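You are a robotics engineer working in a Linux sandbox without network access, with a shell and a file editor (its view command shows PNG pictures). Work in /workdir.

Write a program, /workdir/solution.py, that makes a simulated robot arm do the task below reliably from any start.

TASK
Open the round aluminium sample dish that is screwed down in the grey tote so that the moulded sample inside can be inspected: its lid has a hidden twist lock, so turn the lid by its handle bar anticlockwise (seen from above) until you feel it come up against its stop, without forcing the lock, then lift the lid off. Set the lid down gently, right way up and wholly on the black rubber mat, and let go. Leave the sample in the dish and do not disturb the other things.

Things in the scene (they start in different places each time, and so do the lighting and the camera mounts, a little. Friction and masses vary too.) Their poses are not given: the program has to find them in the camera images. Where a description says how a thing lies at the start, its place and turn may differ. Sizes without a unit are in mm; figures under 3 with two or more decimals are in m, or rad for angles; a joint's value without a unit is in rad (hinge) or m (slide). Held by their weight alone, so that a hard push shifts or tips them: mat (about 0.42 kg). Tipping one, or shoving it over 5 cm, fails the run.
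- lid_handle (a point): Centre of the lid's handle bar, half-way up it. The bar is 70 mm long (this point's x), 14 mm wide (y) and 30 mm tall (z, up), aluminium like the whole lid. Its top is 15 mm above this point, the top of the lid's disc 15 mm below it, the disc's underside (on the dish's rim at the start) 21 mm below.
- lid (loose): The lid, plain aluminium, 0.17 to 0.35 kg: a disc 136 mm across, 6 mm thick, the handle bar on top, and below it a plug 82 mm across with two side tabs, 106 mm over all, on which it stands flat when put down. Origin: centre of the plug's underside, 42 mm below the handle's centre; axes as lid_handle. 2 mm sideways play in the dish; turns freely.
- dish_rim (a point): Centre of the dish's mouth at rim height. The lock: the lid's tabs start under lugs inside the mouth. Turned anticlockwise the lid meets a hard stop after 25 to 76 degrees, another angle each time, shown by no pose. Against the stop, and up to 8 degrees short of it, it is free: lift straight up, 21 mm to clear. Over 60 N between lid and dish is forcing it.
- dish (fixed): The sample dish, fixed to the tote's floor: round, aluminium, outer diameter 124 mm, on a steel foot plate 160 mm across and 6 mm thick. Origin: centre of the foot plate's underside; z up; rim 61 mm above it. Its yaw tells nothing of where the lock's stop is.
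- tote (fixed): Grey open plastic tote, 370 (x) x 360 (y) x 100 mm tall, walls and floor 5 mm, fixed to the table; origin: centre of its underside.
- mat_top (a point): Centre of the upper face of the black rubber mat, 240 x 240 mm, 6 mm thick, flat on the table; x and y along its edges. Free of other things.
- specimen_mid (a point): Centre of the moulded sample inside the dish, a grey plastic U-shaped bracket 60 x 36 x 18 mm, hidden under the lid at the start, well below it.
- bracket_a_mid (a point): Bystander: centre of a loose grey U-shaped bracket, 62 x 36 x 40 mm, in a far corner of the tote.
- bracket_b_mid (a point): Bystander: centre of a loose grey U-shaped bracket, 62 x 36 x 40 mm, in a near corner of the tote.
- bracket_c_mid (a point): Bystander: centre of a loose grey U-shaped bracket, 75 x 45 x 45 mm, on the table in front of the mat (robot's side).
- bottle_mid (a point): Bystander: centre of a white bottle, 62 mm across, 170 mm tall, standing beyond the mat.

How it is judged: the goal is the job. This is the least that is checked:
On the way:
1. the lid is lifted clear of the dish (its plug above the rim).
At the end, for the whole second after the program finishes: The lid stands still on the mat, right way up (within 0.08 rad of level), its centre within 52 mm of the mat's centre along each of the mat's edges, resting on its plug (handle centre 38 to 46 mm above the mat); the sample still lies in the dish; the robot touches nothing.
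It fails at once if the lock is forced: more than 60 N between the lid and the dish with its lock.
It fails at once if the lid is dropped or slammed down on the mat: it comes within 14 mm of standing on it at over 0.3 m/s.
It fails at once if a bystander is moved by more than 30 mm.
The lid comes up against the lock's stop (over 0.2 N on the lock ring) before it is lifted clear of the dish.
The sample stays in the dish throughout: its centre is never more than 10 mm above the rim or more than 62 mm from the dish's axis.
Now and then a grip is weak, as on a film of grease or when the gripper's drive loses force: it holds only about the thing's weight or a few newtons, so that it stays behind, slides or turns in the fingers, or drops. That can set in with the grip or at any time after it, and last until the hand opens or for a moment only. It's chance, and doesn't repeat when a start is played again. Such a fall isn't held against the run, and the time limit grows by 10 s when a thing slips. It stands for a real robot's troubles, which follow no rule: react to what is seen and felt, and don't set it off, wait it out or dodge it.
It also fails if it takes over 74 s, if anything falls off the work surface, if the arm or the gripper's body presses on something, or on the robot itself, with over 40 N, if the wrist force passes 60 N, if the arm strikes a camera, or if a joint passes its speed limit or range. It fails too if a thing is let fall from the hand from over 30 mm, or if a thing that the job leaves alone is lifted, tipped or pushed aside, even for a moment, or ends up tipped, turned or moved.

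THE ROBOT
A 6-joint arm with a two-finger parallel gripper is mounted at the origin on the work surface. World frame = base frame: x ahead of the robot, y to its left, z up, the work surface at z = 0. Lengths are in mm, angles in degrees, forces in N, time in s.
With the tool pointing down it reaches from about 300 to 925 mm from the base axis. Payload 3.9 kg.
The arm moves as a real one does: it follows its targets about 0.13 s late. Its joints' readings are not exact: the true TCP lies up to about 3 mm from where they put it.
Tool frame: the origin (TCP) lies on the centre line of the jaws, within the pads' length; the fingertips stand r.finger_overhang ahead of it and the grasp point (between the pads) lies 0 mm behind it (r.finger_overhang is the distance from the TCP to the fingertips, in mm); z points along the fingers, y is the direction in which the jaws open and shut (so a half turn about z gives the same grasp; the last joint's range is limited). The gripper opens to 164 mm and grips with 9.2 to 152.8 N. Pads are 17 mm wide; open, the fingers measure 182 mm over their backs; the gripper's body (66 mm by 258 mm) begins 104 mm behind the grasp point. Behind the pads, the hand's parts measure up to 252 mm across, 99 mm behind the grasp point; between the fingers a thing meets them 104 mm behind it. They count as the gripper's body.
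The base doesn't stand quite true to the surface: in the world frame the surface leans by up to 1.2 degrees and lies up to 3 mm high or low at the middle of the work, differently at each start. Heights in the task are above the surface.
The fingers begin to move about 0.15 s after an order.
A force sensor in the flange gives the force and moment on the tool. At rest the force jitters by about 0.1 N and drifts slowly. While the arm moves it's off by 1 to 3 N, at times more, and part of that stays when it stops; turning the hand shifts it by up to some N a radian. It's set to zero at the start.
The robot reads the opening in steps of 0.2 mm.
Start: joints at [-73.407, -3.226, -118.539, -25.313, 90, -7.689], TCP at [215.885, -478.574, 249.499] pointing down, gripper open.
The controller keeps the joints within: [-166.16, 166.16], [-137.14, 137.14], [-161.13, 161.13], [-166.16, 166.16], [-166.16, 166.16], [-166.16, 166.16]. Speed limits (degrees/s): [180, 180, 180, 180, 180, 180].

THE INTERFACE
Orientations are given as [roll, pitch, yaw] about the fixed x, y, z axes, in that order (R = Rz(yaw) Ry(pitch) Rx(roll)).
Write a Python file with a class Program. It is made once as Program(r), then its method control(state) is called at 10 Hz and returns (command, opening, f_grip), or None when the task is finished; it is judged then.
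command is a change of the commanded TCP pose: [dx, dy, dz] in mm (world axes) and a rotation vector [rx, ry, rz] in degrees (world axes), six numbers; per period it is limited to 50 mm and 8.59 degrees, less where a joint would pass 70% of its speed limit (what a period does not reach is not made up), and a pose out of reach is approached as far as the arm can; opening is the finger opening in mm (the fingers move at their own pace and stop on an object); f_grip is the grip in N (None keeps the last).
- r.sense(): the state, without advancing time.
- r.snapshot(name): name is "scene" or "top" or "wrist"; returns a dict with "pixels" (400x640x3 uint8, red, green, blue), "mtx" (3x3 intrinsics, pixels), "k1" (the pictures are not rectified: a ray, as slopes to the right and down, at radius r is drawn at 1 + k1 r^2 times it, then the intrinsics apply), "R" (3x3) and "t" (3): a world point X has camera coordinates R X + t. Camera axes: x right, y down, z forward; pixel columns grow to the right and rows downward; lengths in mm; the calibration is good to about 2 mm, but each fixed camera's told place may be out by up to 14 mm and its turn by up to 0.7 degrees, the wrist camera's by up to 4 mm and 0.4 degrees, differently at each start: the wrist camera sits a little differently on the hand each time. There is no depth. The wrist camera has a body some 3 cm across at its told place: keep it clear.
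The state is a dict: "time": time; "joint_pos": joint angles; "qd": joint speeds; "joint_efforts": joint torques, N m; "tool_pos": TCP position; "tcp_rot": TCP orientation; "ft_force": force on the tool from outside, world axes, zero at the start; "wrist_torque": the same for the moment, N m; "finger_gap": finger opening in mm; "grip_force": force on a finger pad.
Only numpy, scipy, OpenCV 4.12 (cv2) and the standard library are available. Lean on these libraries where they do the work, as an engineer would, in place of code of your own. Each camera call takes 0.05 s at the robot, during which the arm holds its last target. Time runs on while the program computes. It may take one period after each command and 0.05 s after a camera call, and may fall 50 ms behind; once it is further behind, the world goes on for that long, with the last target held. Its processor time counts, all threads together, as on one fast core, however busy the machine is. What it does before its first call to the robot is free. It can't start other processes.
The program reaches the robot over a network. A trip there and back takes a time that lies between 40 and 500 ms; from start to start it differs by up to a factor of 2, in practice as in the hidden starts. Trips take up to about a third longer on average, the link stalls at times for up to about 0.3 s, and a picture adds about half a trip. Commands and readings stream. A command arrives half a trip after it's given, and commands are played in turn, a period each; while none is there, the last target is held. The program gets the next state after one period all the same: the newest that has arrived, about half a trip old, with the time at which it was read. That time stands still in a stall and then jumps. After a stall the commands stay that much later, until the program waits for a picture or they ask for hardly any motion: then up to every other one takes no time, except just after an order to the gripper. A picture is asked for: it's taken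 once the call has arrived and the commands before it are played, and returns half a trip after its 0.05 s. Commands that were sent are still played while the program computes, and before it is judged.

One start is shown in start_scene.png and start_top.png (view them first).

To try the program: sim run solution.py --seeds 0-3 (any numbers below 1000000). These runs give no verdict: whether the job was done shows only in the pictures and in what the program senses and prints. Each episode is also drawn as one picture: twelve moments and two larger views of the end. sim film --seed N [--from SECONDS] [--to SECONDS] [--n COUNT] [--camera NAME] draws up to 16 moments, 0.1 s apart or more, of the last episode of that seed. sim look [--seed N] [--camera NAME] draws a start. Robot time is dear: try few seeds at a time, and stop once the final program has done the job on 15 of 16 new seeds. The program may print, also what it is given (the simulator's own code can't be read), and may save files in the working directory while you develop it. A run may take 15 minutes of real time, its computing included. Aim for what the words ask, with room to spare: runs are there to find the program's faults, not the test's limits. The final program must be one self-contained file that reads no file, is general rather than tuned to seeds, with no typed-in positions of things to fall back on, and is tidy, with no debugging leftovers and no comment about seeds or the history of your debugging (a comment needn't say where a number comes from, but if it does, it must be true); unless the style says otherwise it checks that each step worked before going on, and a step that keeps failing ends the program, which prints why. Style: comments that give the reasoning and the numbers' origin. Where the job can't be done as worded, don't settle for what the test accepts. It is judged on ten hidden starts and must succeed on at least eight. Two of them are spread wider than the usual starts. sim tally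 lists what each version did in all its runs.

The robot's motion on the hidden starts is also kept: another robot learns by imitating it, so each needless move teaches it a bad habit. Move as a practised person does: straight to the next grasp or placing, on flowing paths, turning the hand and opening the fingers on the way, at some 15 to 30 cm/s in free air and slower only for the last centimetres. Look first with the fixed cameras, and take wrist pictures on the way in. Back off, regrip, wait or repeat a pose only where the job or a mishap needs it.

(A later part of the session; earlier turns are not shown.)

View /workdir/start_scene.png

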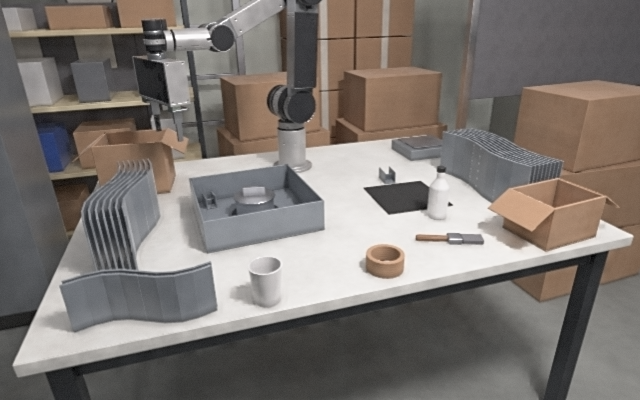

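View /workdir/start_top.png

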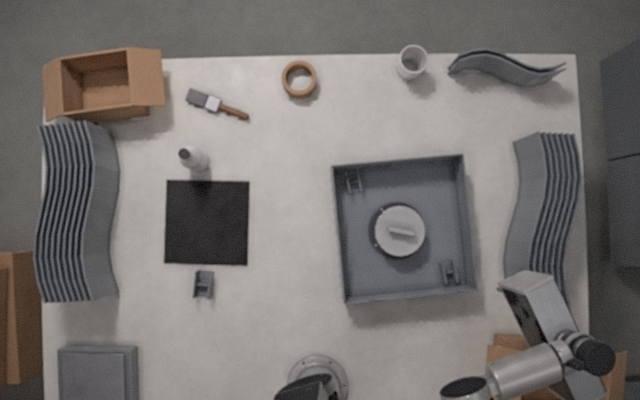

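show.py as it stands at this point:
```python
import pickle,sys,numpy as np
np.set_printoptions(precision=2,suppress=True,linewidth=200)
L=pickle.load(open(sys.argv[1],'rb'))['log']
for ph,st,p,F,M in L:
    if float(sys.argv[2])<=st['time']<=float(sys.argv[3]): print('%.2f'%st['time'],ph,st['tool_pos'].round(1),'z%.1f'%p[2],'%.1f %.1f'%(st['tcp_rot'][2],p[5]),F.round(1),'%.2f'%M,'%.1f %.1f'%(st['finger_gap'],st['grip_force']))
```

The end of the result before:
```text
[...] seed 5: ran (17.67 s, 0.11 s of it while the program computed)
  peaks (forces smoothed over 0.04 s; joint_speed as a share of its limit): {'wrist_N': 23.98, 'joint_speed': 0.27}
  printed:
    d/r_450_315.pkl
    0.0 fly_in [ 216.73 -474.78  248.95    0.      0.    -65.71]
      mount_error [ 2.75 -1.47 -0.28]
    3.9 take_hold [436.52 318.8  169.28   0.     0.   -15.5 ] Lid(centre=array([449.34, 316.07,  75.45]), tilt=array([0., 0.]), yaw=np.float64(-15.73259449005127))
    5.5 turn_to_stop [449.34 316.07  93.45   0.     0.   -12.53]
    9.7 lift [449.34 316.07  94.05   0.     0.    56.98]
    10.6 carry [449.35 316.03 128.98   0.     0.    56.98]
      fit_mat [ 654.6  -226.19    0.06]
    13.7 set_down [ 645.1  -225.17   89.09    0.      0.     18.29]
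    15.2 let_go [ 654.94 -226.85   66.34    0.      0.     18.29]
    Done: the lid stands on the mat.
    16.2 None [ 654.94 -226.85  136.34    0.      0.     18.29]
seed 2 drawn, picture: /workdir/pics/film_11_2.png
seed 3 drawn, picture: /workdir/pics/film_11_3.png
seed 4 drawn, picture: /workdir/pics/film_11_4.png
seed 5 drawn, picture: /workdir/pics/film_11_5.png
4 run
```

```bash
cd /workdir; python3 show.py d/r_450_315.pkl 8.7 16.3; echo; python3 show.py d/r_627_-97.pkl 7.5 10; echo; python3 show.py d/r_627_-97.pkl 12.2 14;echo; python3 show.py d/r_400_265.pkl 12.3 14.8; sim film --seed 5 --from 10 --to 16 --n 12 --camera wrist
```

```text
8.71 turn_to_stop [449.6 315.5  93.9] z93.4 51.5 57.5 [ 1.7 -3.4 -0. ] -0.10 13.9 16.0
8.81 turn_to_stop [449.6 315.5  93.9] z93.4 53.5 59.5 [ 1.2 -3.1 -0. ] -0.11 13.9 16.0
8.91 turn_to_stop [449.6 315.5  93.9] z93.4 55.5 61.5 [ 1.  -3.7 -0.7] -0.11 13.9 16.0
9.01 turn_to_stop [449.5 315.5  93.9] z93.4 57.5 63.5 [ 1.  -3.5 -0.5] -0.12 13.9 16.0
9.11 turn_to_stop [449.3 315.6  93.8] z93.4 59.5 65.5 [-0.7 -2.  -1. ] 0.00 13.9 16.0
9.21 turn_to_stop [449.  315.9  93.6] z93.4 61.5 67.5 [-1.9 -1.9 -0.4] 0.06 14.1 16.0
9.31 turn_to_stop [448.9 315.9  93.6] z93.4 63.5 63.8 [-2.2 -2.   0.2] 0.08 14.5 16.1
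9.41 turn_to_stop [448.9 315.9  93.6] z93.4 65.5 60.1 [-2.  -2.  -0.7] 0.10 15.0 16.1
9.51 turn_to_stop [448.9 315.9  93.6] z93.4 65.8 58.0 [-2.4 -2.6 -0.1] 0.06 15.0 16.0
9.61 turn_to_stop [448.9 315.9  93.6] z93.4 63.4 57.0 [-2.2 -2.   0.4] 0.06 14.5 16.0
9.71 lift [448.9 315.9  93.6] z94.0 60.5 57.0 [-1.1 -2.1 -0.6] -0.03 13.9 16.0
9.81 lift [449.1 315.6  93.6] z95.2 58.5 57.0 [ 0.5 -3.8  0.8] -0.16 13.9 16.0
9.91 lift [449.2 315.5  93.6] z97.0 57.4 57.0 [ 0.9 -4.2  0.6] -0.19 13.9 16.0
10.01 lift [448.8 315.3  93.7] z99.4 57.1 57.0 [ 1.4 -4.  -0.7] -0.14 13.9 16.0
10.11 lift [448.6 315.2  94.8] z102.4 57.0 57.0 [ 1.5 -3.6 -2.9] -0.14 13.9 16.0
10.21 lift [448.8 315.3  96.9] z106.0 57.0 57.0 [ 0.9 -3.9 -2.6] -0.15 13.9 16.0
10.31 lift [449.1 315.4  99.7] z110.2 57.0 57.0 [ 1.1 -4.  -2.7] -0.16 13.9 16.0
10.41 lift [449.3 315.5 102.9] z115.0 57.0 57.0 [ 0.7 -3.7 -2.7] -0.15 13.9 16.0
10.51 lift [449.4 315.6 106.8] z120.4 57.0 57.0 [ 1.  -3.5 -2.9] -0.13 13.9 16.0
10.61 carry [449.5 315.6 111. ] z129.0 57.0 57.0 [0. 0. 0.] 0.00 13.9 16.0
10.71 carry [449.4 315.6 115.9] z143.3 57.0 57.0 [ 0.3  0.2 -0.4] 0.01 13.0 40.0
10.81 carry [449.3 315.5 121.8] z162.4 57.0 56.8 [ 0.8  0.4 -1.3] 0.02 13.0 40.0
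10.91 carry [449.4 315.2 131.2] z178.2 56.9 56.4 [-0.6 -0.1 -1.6] 0.00 13.0 40.0
11.01 carry [450.3 312.8 145.4] z183.3 56.9 55.7 [ 0.1  0.7 -1.3] 0.01 13.0 40.0
11.11 carry [453.6 304.8 162.6] z183.4 56.7 54.7 [ 0.1  2.5 -0.1] 0.03 13.0 40.0
11.21 carry [460.1 288.6 176.5] z183.4 56.3 53.5 [0.4 1.2 1.3] 0.02 13.0 40.0
11.31 carry [468.3 267.5 183.2] z183.4 55.5 52.2 [0.5 1.7 1. ] 0.03 13.0 40.0
11.41 carry [476.9 244.6 185.1] z183.4 54.6 50.6 [0.5 0.7 0.5] 0.04 13.0 40.0
11.51 carry [485.1 221.1 185.3] z183.4 53.4 48.9 [ 0.2  0.6 -0.2] 0.03 13.0 40.0
11.61 carry [493.6 197.6 185.4] z183.4 52.0 47.0 [0.9 1.1 0.5] 0.02 13.0 40.0
11.71 carry [502.  174.1 185.3] z183.4 50.4 45.0 [ 0.1 -0.3  0.6] 0.02 13.0 40.0
11.81 carry [509.7 150.5 185. ] z183.4 48.7 43.0 [-0.9  0.2 -0.6] 0.04 13.0 40.0
11.91 carry [517.8 127.  184.9] z183.4 46.8 40.9 [ 0.3 -0.3 -0.2] 0.04 13.0 40.0
12.01 carry [526.3 103.6 185. ] z183.4 44.9 38.7 [ 0.1  1.1 -0.3] 0.05 13.0 40.0
12.11 carry [534.7  80.1 185. ] z183.4 42.8 36.5 [1.  0.7 0.4] 0.02 13.0 40.0
12.21 carry [543.2  56.7 185. ] z183.4 40.7 34.4 [0.6 0.7 0.9] 0.05 13.0 40.0
12.31 carry [551.6  33.2 185.1] z183.4 38.6 32.3 [-0.6  2.1 -0.2] 0.06 13.0 40.0
12.41 carry [560.    9.8 185.1] z183.4 36.4 30.2 [-0.1  1.3  0.7] 0.06 13.0 40.0
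12.51 carry [568.4 -13.7 185.1] z183.4 34.3 28.3 [-0.9  1.  -0. ] 0.04 13.0 40.0
12.61 carry [576.9 -37.1 185.1] z183.4 32.2 26.4 [-1.   1.9 -0.3] 0.05 13.0 40.0
12.71 carry [585.3 -60.6 185.1] z183.4 30.1 24.7 [-1.3  1.8 -0.8] 0.06 13.0 40.0
12.81 carry [593.7 -84.  185.1] z183.4 28.2 23.1 [-0.4  1.7 -0.3] 0.06 13.0 40.0
12.91 carry [ 602.2 -107.5  185.2] z183.3 26.3 21.7 [-0.6  1.6 -1. ] 0.05 13.0 40.0
13.01 carry [ 610.6 -130.9  185.2] z178.2 24.6 20.5 [-1.7  1.3  0.1] 0.07 13.0 40.0
13.11 carry [ 619.1 -154.4  185.2] z162.2 23.1 19.6 [-0.9  2.  -1. ] 0.05 13.0 40.0
13.21 carry [ 627.7 -177.7  183.9] z138.7 21.7 18.9 [-1.   1.8 -0.2] 0.07 13.0 40.0
13.31 carry [ 635.3 -199.3  177.1] z117.9 20.5 18.5 [-0.5  1.3  1.2] 0.07 13.0 40.0
13.41 carry [ 641.  -215.3  161.5] z103.0 19.5 18.3 [-0.4  0.3  2.1] 0.07 13.0 40.0
13.51 carry [ 644.2 -223.4  141.2] z94.2 18.9 18.3 [-0.2 -0.4  0.7] 0.06 13.0 40.0
13.61 carry [ 644.7 -225.4  121.3] z91.0 18.5 18.3 [-1.   1.6 -0.5] 0.06 13.0 40.0
13.71 set_down [ 644.7 -225.7  106.6] z89.1 18.4 18.3 [-1.   2.  -1.5] 0.09 13.0 40.0
13.97 set_down [ 644.6 -225.7   92.8] z83.7 18.3 18.3 [-0.9  1.6  0.4] 0.06 13.0 40.0
14.07 set_down [ 644.8 -225.8   91.8] z77.7 18.3 18.3 [-0.9  1.4  1. ] 0.05 13.0 40.0
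14.18 set_down [ 645.2 -226.    88.4] z72.0 18.2 18.3 [-1.6  2.7  0.5] 0.08 13.0 40.0
14.28 set_down [ 647.3 -226.5   83.2] z69.5 18.2 18.3 [-0.7  1.5  0.1] 0.08 13.0 40.0
14.38 set_down [ 650.3 -227.    77.5] z68.7 18.2 18.3 [0. 0. 0.] 0.00 13.0 40.0
14.47 set_down [ 652.8 -227.2   72.7] z67.9 18.3 18.3 [-0.1 -0.6 -0.6] -0.02 13.7 10.0
14.57 set_down [ 654.2 -227.2   70.1] z67.1 18.3 18.3 [ 0.  0. -0.] -0.01 13.7 10.0
14.68 set_down [ 654.8 -227.3   69.1] z66.3 18.3 18.3 [-0.3 -0.1  0.1] -0.00 13.7 10.0
14.78 set_down [ 655.1 -227.3   68.4] z65.5 18.3 18.3 [-0.5 -0.3  0.6] -0.02 13.7 10.0
14.88 set_down [ 655.4 -227.4   67.9] z64.7 18.3 18.3 [0.2 0.3 1.4] -0.00 13.7 10.0
14.97 set_down [ 655.8 -227.5   67.5] z63.9 18.3 18.3 [0.7 0.4 3.4] -0.01 13.7 10.0
15.07 set_down [ 656.2 -227.5   67.3] z66.3 18.3 18.3 [-8.8  3.9 16.1] -0.00 13.7 10.1
15.18 let_go [ 656.6 -227.5   67.2] z66.3 18.3 18.3 [-13.    6.7  23. ] -0.04 13.7 10.2
15.28 let_go [ 656.7 -227.5   67.2] z66.3 18.3 18.3 [-12.4   5.7  21. ] -0.04 13.7 10.2
15.38 let_go [ 656.2 -227.3   66.9] z66.3 18.3 18.3 [-0.2 -0.4  2.2] -0.01 19.7 0.0
15.47 let_go [ 655.7 -227.1   66.5] z69.2 18.3 18.3 [-0.3 -0.   2.4] -0.01 33.4 0.0
15.57 let_go [ 655.7 -227.    66.6] z77.8 18.3 18.3 [0.  0.2 2.4] -0.00 42.5 0.0
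15.68 let_go [ 655.3 -226.9   67.3] z92.1 18.3 18.3 [ 0.  -0.6  2.1] -0.01 43.8 0.0
15.78 let_go [ 654.2 -226.5   70.3] z110.6 18.3 18.3 [ 0.2 -0.1  0.4] 0.00 44.1 0.0
15.88 let_go [ 654.2 -226.5   79.3] z124.9 18.3 18.3 [ 0.1 -0.2  0.7] -0.01 44.1 0.0
15.97 let_go [ 654.7 -226.8   93.8] z133.5 18.3 18.3 [-0.3 -0.7  1.5] -0.02 44.1 0.0
16.07 let_go [ 655.1 -227.   110.6] z136.3 18.3 18.3 [ 0.2 -0.3  2.6] 0.00 44.1 0.0
16.18 None [ 655.3 -227.1  124.3] z136.3 18.3 18.3 [-0.1 -0.4  2.4] -0.00 44.1 0.0

7.58 turn_to_stop [ 641.8 -101.2   87.9] z87.4 41.1 48.4 [ 3.7  2.1 -0.3] -0.02 13.9 12.3
7.68 turn_to_stop [ 641.8 -101.2   87.9] z87.4 43.1 50.4 [ 4.2  1.9 -0.2] -0.03 13.9 12.3
7.78 turn_to_stop [ 641.8 -101.2   87.9] z87.4 45.1 52.4 [ 4.5  2.4 -0. ] -0.04 13.9 12.3
7.88 turn_to_stop [ 641.8 -101.2   87.9] z87.4 47.1 54.4 [4.7 2.8 0.6] -0.00 13.9 12.3
7.98 turn_to_stop [ 641.8 -101.    87.8] z87.4 49.1 56.4 [2.2 4.7 0.9] 0.11 14.1 12.3
8.08 turn_to_stop [ 641.8 -101.    87.8] z87.4 51.1 52.3 [2.4 4.1 0.2] 0.12 14.5 12.3
8.18 turn_to_stop [ 641.7 -100.9   87.7] z87.4 53.1 48.1 [2.8 4.1 0.1] 0.13 15.0 12.3
8.28 turn_to_stop [ 641.7 -101.    87.7] z87.4 55.0 45.8 [2.8 4.4 0.7] 0.11 15.6 12.3
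8.38 turn_to_stop [ 641.7 -101.    87.7] z87.4 53.9 44.6 [ 3.3  3.4 -0.2] 0.11 15.2 12.3
8.48 lift [ 641.7 -101.    87.7] z88.0 50.6 44.6 [2.5 3.5 0.1] 0.11 14.5 12.3
8.58 lift [ 641.7 -100.9   87.7] z89.2 47.7 44.6 [ 2.7  2.6 -0.3] 0.03 13.9 12.3
8.68 lift [ 641.7 -101.    87.8] z91.0 45.8 44.6 [ 4.1  1.8 -0.3] -0.08 13.9 12.3
8.78 lift [ 641.6 -101.    87.7] z93.4 45.0 44.6 [4.4 1.9 1.5] -0.08 13.9 12.3
8.88 lift [ 640.9 -100.8   87.6] z96.4 44.7 44.6 [ 4.3  1.8 -1.2] -0.06 13.9 12.3
8.98 lift [ 640.7 -100.7   89. ] z100.0 44.7 44.6 [ 3.8  2.  -2.1] -0.08 13.9 12.3
9.08 lift [ 641.1 -100.7   91.5] z104.2 44.7 44.6 [ 3.8  2.3 -1.3] -0.06 13.9 12.3
9.18 lift [ 641.4 -100.9   94.6] z109.0 44.6 44.6 [ 3.1  2.7 -1.5] -0.05 13.9 12.3
9.28 lift [ 641.6 -101.    98.1] z114.4 44.6 44.6 [ 3.8  1.9 -2.7] -0.06 13.9 12.3
9.38 carry [ 641.7 -101.2  102. ] z122.8 44.6 44.6 [0. 0. 0.] 0.00 13.9 12.3
9.48 carry [ 641.8 -101.2  106.6] z137.0 44.6 44.6 [ 0.5 -0.   0.3] -0.02 13.9 12.3
9.58 carry [ 641.8 -101.2  111.6] z155.8 44.6 44.4 [ 0.7 -0.8 -0.2] -0.01 13.7 12.3
9.68 let_go [ 642.  -101.3  118.7] z155.8 44.6 44.4 [ 0.6 -0.5  0.8] -0.01 5.0 0.0
9.78 let_go [ 641.3 -101.1  129.5] z155.8 44.6 44.4 [ 1.  -1.4  0. ] -0.01 0.7 0.0
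9.88 let_go [639.3 -98.9 144.9] z155.8 44.4 44.4 [-1.1 -0.4  3.4] -0.00 0.4 0.0
9.98 let_go [638.4 -96.8 154.8] z155.8 44.4 44.4 [ 0.8 -1.   3.3] -0.00 0.7 0.0

12.22 take_hold [ 641.  -100.7  115.4] z88.6 44.6 44.6 [ 0.5 -0.  -0.6] 0.02 44.1 0.0
12.32 take_hold [ 640.9 -100.8  102.5] z88.6 44.6 44.6 [0. 0. 0.] 0.00 44.1 0.0
12.42 take_hold [ 640.7 -101.    93.9] z88.6 44.6 44.6 [0. 0. 0.] 0.00 44.1 0.0
12.52 take_hold [ 640.8 -101.1   90.3] z88.6 44.6 44.6 [0. 0. 0.] 0.00 44.1 0.0
12.62 take_hold [ 641.  -101.4   89.6] z88.6 44.6 44.6 [0. 0. 0.] 0.00 39.1 0.0
12.72 take_hold [ 641.  -101.5   89.5] z88.6 44.6 44.6 [-0.4 -0.1  0.1] 0.01 25.4 0.0
12.82 take_hold [ 641.  -101.6   89.4] z88.6 44.6 44.6 [-0.3 -0.   1.7] -0.00 13.9 16.0
12.92 turn_to_stop [ 641.  -101.6   89.5] z88.6 44.6 46.6 [-1.  -0.1  1.5] -0.01 13.9 16.0
13.02 turn_to_stop [ 641.  -101.6   89.4] z88.6 44.6 48.6 [-1.   0.5  2.6] -0.01 13.9 16.0
13.12 turn_to_stop [ 641.1 -101.7   89.4] z88.6 45.1 50.6 [ 0.  -0.1  2.6] 0.05 13.9 16.0
13.22 turn_to_stop [ 641.1 -101.7   89.4] z88.6 46.6 52.6 [0.2 0.2 3.3] 0.05 13.9 16.0
13.32 turn_to_stop [ 641.1 -101.6   89.4] z88.7 48.4 48.9 [-1.2  1.4  4.6] 0.38 13.9 16.3
13.42 turn_to_stop [ 641.1 -101.6   89.5] z88.7 50.4 45.2 [-0.3  1.5  2.5] 0.43 14.3 16.8
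13.52 turn_to_stop [ 641.1 -101.5   89.4] z88.7 51.0 43.1 [0.5 1.1 2.5] 0.40 14.5 16.9
13.62 turn_to_stop [ 641.1 -101.5   89.4] z88.7 48.7 42.0 [-0.3  0.7  2.9] -0.04 14.1 15.6
13.72 lift [ 641.1 -101.5   89.4] z89.3 45.8 42.0 [-0.2 -0.1  2.3] -0.05 13.9 15.8
13.82 lift [ 641.1 -101.6   89.5] z90.5 43.7 42.0 [ 0.3 -0.7  2.1] -0.05 13.9 15.8
13.92 lift [ 641.1 -101.6   89.4] z92.3 42.5 42.0 [ 0.1 -0.3  2.6] -0.05 13.9 15.8

12.32 carry [ 523.6 -295.9  118.2] z91.0 20.2 20.2 [ 0.6 -0.  -0.6] 0.00 13.9 39.6
12.42 set_down [ 523.5 -296.3  104.7] z88.0 20.2 20.2 [ 1.2  0.2 -0.8] -0.00 13.9 39.6
12.67 set_down [ 523.4 -296.2   92.5] z80.4 20.2 20.2 [0.6 0.2 0.4] -0.01 13.9 39.6
12.77 set_down [ 523.5 -296.3   91.2] z72.4 20.2 20.2 [0.6 0.1 1.7] 0.00 13.9 39.6
12.87 set_down [ 523.7 -296.4   87. ] z64.5 20.2 20.2 [0.6 0.3 1.5] -0.01 13.9 39.6
12.97 set_down [ 523.7 -296.5   79.7] z56.7 20.2 20.2 [1.4 0.3 0.5] -0.01 13.9 39.6
13.07 set_down [ 523.8 -296.6   71.6] z52.9 20.2 20.2 [0.7 0.5 0.6] -0.00 13.9 39.6
13.17 set_down [ 524.1 -296.9   63.6] z52.1 20.2 20.2 [0. 0. 0.] 0.00 13.9 39.6
13.27 set_down [ 524.2 -297.    57. ] z51.3 20.2 20.2 [-0.5 -0.6 -1.4] 0.02 13.9 10.0
13.37 set_down [ 524.3 -297.1   53.6] z50.5 20.2 20.2 [ 0.4 -0.1 -0.8] -0.00 13.9 10.0
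13.47 set_down [ 524.5 -297.3   52.3] z49.7 20.2 20.2 [ 0.4 -0.1 -0. ] -0.00 13.9 10.0
13.57 set_down [ 524.6 -297.4   51.5] z48.9 20.2 20.2 [ 0.   0.2 -0.2] -0.01 13.9 10.0
13.67 set_down [ 524.6 -297.3   50.7] z48.1 20.2 20.2 [ 0.5  0.2 -0. ] -0.00 13.9 10.0
13.77 set_down [ 524.6 -297.3   49.9] z47.3 20.2 20.2 [-0.4 -0.5  0.2] 0.01 13.9 10.0
13.87 set_down [ 524.6 -297.3   49. ] z46.5 20.2 20.2 [ 0.1 -0.1 -0.2] -0.01 13.9 10.0
13.97 set_down [ 524.5 -297.3   48.2] z45.7 20.2 20.2 [ 0.2 -0.1  0. ] -0.01 13.9 10.0
14.07 set_down [ 524.6 -297.4   47.5] z46.5 20.2 20.2 [-7.3  3.6 11.8] -0.02 13.9 10.0
14.17 let_go [ 524.9 -297.7   47.4] z46.5 20.2 20.2 [-10.9   7.1  20.9] -0.00 13.9 10.0
14.27 let_go [ 525.1 -297.7   47.4] z46.5 20.2 20.2 [-10.    7.   19.5] -0.00 13.9 10.0
14.37 let_go [ 525.  -297.7   47.2] z49.4 20.2 20.2 [0.3 0.4 3. ] -0.00 21.0 0.0
14.47 let_go [ 524.9 -297.6   47.1] z57.9 20.2 20.2 [0.1 0.1 3.1] -0.00 34.9 0.0
14.57 let_go [ 524.2 -297.    46.9] z72.2 20.2 20.2 [-0.  -0.2  2. ] -0.01 42.7 0.0
14.67 let_go [ 523.4 -296.5   50.3] z90.8 20.2 20.2 [0.2 0.3 0.9] 0.01 43.8 0.0
14.77 let_go [ 523.7 -296.7   60.1] z105.1 20.2 20.2 [-0.2 -0.3  1. ] 0.00 44.1 0.0
picture: /workdir/pics/part_0_5.png
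```

View /workdir/pics/part_0_5.png

```bash
cd /workdir; python3 show.py d/r_450_315.pkl 5.1 8.7 | awk 'NR%2'; echo; python3 show.py d/r_627_-97.pkl 4.4 7.5| awk 'NR%2'; echo; python3 show.py d/r_400_265.pkl 7.3 9.4;echo; python3 show.py d/r_492_-300.pkl 5.8 7.6
```

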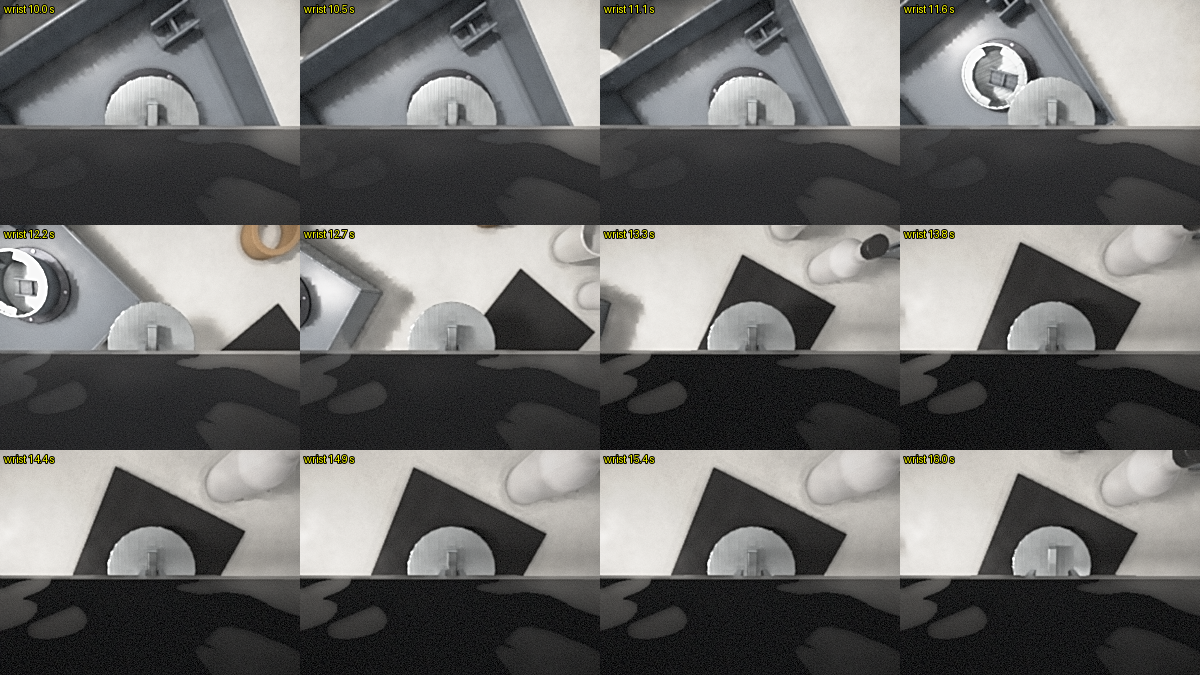

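```text
5.11 take_hold [449.4 316.1  95.1] z93.4 -15.7 -15.7 [0. 0. 0.] 0.00 44.1 0.0
5.31 take_hold [449.6 316.   94.3] z93.4 -15.7 -15.7 [ 0.5 -0.3 -0.5] -0.00 24.3 0.0
5.51 turn_to_stop [449.7 315.8  94.3] z93.4 -15.7 -12.5 [-0.  -0.   0.6] -0.01 14.1 15.9
5.71 turn_to_stop [449.7 315.8  94.2] z93.4 -14.8 -6.1 [ 1.2 -0.7  1.6] 0.06 14.1 16.0
5.91 turn_to_stop [449.7 315.7  94.1] z93.4 -9.2 0.3 [ 0.3 -0.3  1.3] 0.03 14.1 16.0
6.11 turn_to_stop [449.7 315.7  94.1] z93.4 -2.9 5.5 [ 0.3 -1.   0.6] -0.00 14.1 16.0
6.31 turn_to_stop [449.8 315.6  94.2] z93.4 3.2 9.5 [ 0.4 -0.9  0.5] -0.01 13.9 16.0
6.51 turn_to_stop [449.7 315.6  94.1] z93.4 7.5 13.5 [ 1.2 -1.3  0.6] 0.01 13.9 16.0
6.71 turn_to_stop [449.7 315.5  94.1] z93.4 11.5 17.5 [ 0.9 -1.7  0.9] -0.01 13.9 16.0
6.91 turn_to_stop [449.7 315.6  94.1] z93.4 15.5 21.5 [ 0.6 -1.5  0.4] -0.03 13.9 16.0
7.11 turn_to_stop [449.7 315.5  94.1] z93.4 19.5 25.5 [ 0.4 -1.8  0.5] -0.03 13.9 16.0
7.31 turn_to_stop [449.7 315.5  94.1] z93.4 23.5 29.5 [ 0.  -2.2  0.3] -0.07 13.9 16.0
7.51 turn_to_stop [449.7 315.5  94. ] z93.4 27.5 33.5 [ 0.7 -1.8  0.6] -0.03 13.9 16.0
7.71 turn_to_stop [449.7 315.5  94. ] z93.4 31.5 37.5 [ 0.3 -2.9  0.4] -0.07 13.9 16.0
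7.91 turn_to_stop [449.7 315.5  94.1] z93.4 35.5 41.5 [ 0.8 -2.9  0.6] -0.07 13.9 16.0
8.11 turn_to_stop [449.6 315.5  94. ] z93.4 39.5 45.5 [ 1.1 -2.3  0.4] -0.05 13.9 16.0
8.31 turn_to_stop [449.6 315.5  94. ] z93.4 43.5 49.5 [ 1.  -2.8  0.1] -0.08 13.9 16.0
8.51 turn_to_stop [449.6 315.5  94. ] z93.4 47.5 53.5 [ 1.1 -2.9 -0.1] -0.10 13.9 16.0

4.48 take_hold [ 642.  -101.2   88.2] z87.4 -16.8 -16.8 [0. 0. 0.] 0.00 33.6 0.0
4.68 take_hold [ 641.9 -101.3   88.1] z87.4 -16.8 -16.8 [0.1 0.4 0.4] -0.02 13.9 16.0
4.88 turn_to_stop [ 641.9 -101.2   88.1] z87.4 -16.8 -10.4 [-0.2  0.3  1.1] 0.02 13.9 12.4
5.08 turn_to_stop [ 641.9 -101.3   88.1] z87.4 -15.1 -4.0 [0.4 1.3 0.9] 0.02 13.9 12.3
5.28 turn_to_stop [ 641.8 -101.2   88. ] z87.4 -9.2 2.4 [0.6 0.3 1.7] 0.02 13.9 12.3
5.48 turn_to_stop [ 641.8 -101.2   87.9] z87.4 -2.9 6.4 [1.5 0.4 0.9] 0.02 13.9 12.3
5.68 turn_to_stop [ 641.8 -101.3   87.9] z87.4 2.9 10.4 [1.7 0.9 1.2] 0.01 13.9 12.3
5.88 turn_to_stop [ 641.8 -101.2   87.9] z87.4 7.1 14.4 [1.5 0.5 1. ] 0.01 13.9 12.3
6.08 turn_to_stop [ 641.8 -101.2   88. ] z87.4 11.1 18.4 [2.3 0.6 0.7] -0.00 13.9 12.3
6.28 turn_to_stop [ 641.8 -101.2   87.9] z87.4 15.1 22.4 [1.6 0.4 1. ] -0.02 13.9 12.3
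6.48 turn_to_stop [ 641.8 -101.2   88. ] z87.4 19.1 26.4 [2.4 0.9 0.1] -0.01 13.9 12.3
6.68 turn_to_stop [ 641.8 -101.2   87.9] z87.4 23.1 30.4 [2.9 1.  0.3] -0.03 13.9 12.3
6.88 turn_to_stop [ 641.8 -101.2   87.9] z87.4 27.1 34.4 [ 3.7  1.3 -0. ] -0.03 13.9 12.3
7.08 turn_to_stop [ 641.8 -101.2   87.9] z87.4 31.1 38.4 [ 3.7  1.4 -0.1] -0.03 13.9 12.3
7.28 turn_to_stop [ 641.8 -101.2   87.9] z87.4 35.1 42.4 [4.4 1.8 0.1] -0.04 13.9 12.3
7.48 turn_to_stop [ 641.8 -101.2   87.9] z87.4 39.1 46.4 [3.4 1.7 0.3] -0.03 13.9 12.3

7.32 turn_to_stop [401.5 279.2  87.2] z86.8 32.4 38.2 [-1.8 -1.   3. ] 0.06 13.9 16.0
7.42 turn_to_stop [401.4 279.2  87.2] z86.8 34.4 40.2 [-1.5 -0.9  3. ] 0.04 13.9 16.0
7.52 turn_to_stop [401.5 279.2  87.2] z86.8 36.4 42.2 [-1.  -1.2  2.6] 0.06 13.9 16.1
7.62 turn_to_stop [401.4 279.2  87.2] z86.8 38.4 44.2 [-1.2 -1.4  3.2] 0.06 13.9 16.1
7.72 turn_to_stop [401.4 279.2  87.2] z86.8 40.4 46.2 [-1.6 -1.7  3.5] 0.07 13.9 16.1
7.82 turn_to_stop [401.4 279.2  87.2] z86.9 42.4 48.2 [-1.4 -1.8  4. ] 0.06 13.9 16.1
7.92 turn_to_stop [401.2 279.4  87.2] z86.9 44.4 44.6 [-4.7  0.4  4.8] 0.28 13.9 16.2
8.02 turn_to_stop [400.9 279.8  87.1] z86.9 46.3 41.0 [-5.9  1.5  5.5] 0.35 14.1 16.4
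8.12 turn_to_stop [400.8 279.9  87.1] z87.0 46.5 38.9 [-5.8  0.6  5.5] 0.26 14.1 16.3
8.22 turn_to_stop [401.  279.7  87.1] z87.0 44.0 37.9 [-1.2 -0.7  2.5] -0.07 13.9 15.8
8.32 lift [401.1 279.4  87.1] z87.6 41.2 37.9 [-0.9 -1.4  3.3] -0.05 13.9 15.8
8.42 lift [401.1 279.4  87.1] z88.8 39.2 37.9 [-0.9 -1.2  2.7] -0.05 13.9 15.8
8.52 lift [401.  279.4  87.1] z90.6 38.3 37.9 [-0.  -0.3  2.5] -0.07 13.9 15.8
8.62 lift [400.3 279.   87.1] z93.0 38.0 37.9 [-0.6 -0.  -1.8] -0.03 13.9 15.8
8.72 lift [399.7 278.8  88. ] z96.0 37.9 37.9 [-1.3 -0.3 -3.8] -0.01 13.9 15.8
8.82 lift [400.1 279.   90.2] z99.6 37.9 37.9 [-0.5 -0.6 -3.8] -0.02 13.9 15.8
8.92 lift [400.5 279.2  93.1] z103.8 37.9 37.9 [-0.9 -0.7 -3.6] -0.01 13.9 15.8
9.02 lift [400.7 279.2  96.4] z108.6 37.9 37.9 [-0.4 -0.7 -3.8] -0.01 13.9 15.8
9.12 lift [400.9 279.2 100.3] z114.0 37.9 37.9 [-0.3 -0.9 -3.8] -0.01 13.9 15.8
9.22 carry [401.1 279.2 104.6] z122.3 37.9 37.9 [0. 0. 0.] 0.00 13.9 15.8
9.32 carry [401.1 279.2 109.5] z136.0 37.9 37.9 [ 0.2 -0.2 -0.4] -0.00 13.9 39.6

5.86 turn_to_stop [ 483.9 -304.7   84.9] z84.1 28.4 34.4 [-1.7  0.6  2.4] 0.05 13.9 15.9
5.96 turn_to_stop [ 483.9 -304.6   84.9] z84.1 30.4 36.4 [-1.9  1.5  2.1] 0.05 13.9 15.9
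6.06 turn_to_stop [ 483.9 -304.7   84.9] z84.1 32.4 38.4 [-1.7  1.   2.3] 0.04 13.9 15.9
6.16 turn_to_stop [ 483.8 -304.6   84.8] z84.1 34.4 40.4 [-1.6  1.5  2.3] 0.04 13.9 15.9
6.26 turn_to_stop [ 483.9 -304.6   84.8] z84.1 36.4 42.4 [-1.2  0.5  2. ] 0.04 13.9 15.9
6.36 turn_to_stop [ 483.8 -304.7   84.9] z84.1 38.4 44.4 [-2.1  1.1  1.7] 0.06 13.9 15.9
6.46 turn_to_stop [ 483.9 -304.7   84.9] z84.1 40.4 46.4 [-3.   1.6  2.3] 0.10 13.9 15.9
6.56 turn_to_stop [ 483.8 -304.5   84.8] z84.2 42.4 42.7 [-5.5  4.5  6.6] 0.34 14.1 16.3
6.66 turn_to_stop [ 483.8 -304.4   84.7] z84.3 44.4 39.0 [-6.3  5.8  7.9] 0.41 14.3 16.8
6.76 turn_to_stop [ 483.8 -304.3   84.7] z84.4 44.7 36.9 [-6.   6.1  8.5] 0.36 14.5 16.8
6.86 turn_to_stop [ 483.8 -304.4   84.7] z84.5 42.3 35.9 [-2.5  3.4  6.6] -0.03 14.1 15.6
6.96 lift [ 483.8 -304.4   84.7] z85.1 39.5 35.9 [-2.   1.6  4.8] -0.08 13.9 15.9
7.06 lift [ 483.8 -304.4   84.7] z86.3 37.4 35.9 [-1.8  1.3  4.6] -0.08 13.9 15.9
7.16 lift [ 483.7 -304.3   84.7] z88.1 36.4 35.9 [-1.6  0.8  5.2] -0.07 13.9 15.9
7.26 lift [ 483.2 -303.9   84.7] z90.5 36.0 35.9 [-1.9  0.9 -0. ] 0.01 13.9 15.9
7.36 lift [ 482.6 -303.4   85.3] z93.5 35.9 35.9 [-2.3  2.  -3.3] 0.00 13.9 15.9
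7.46 lift [ 482.9 -303.8   87.7] z97.1 35.9 35.9 [-2.   1.6 -3.2] -0.00 13.9 15.9
7.56 lift [ 483.2 -304.1   90.6] z101.3 35.9 35.9 [-2.1  1.1 -3. ] 0.01 13.9 15.9
```

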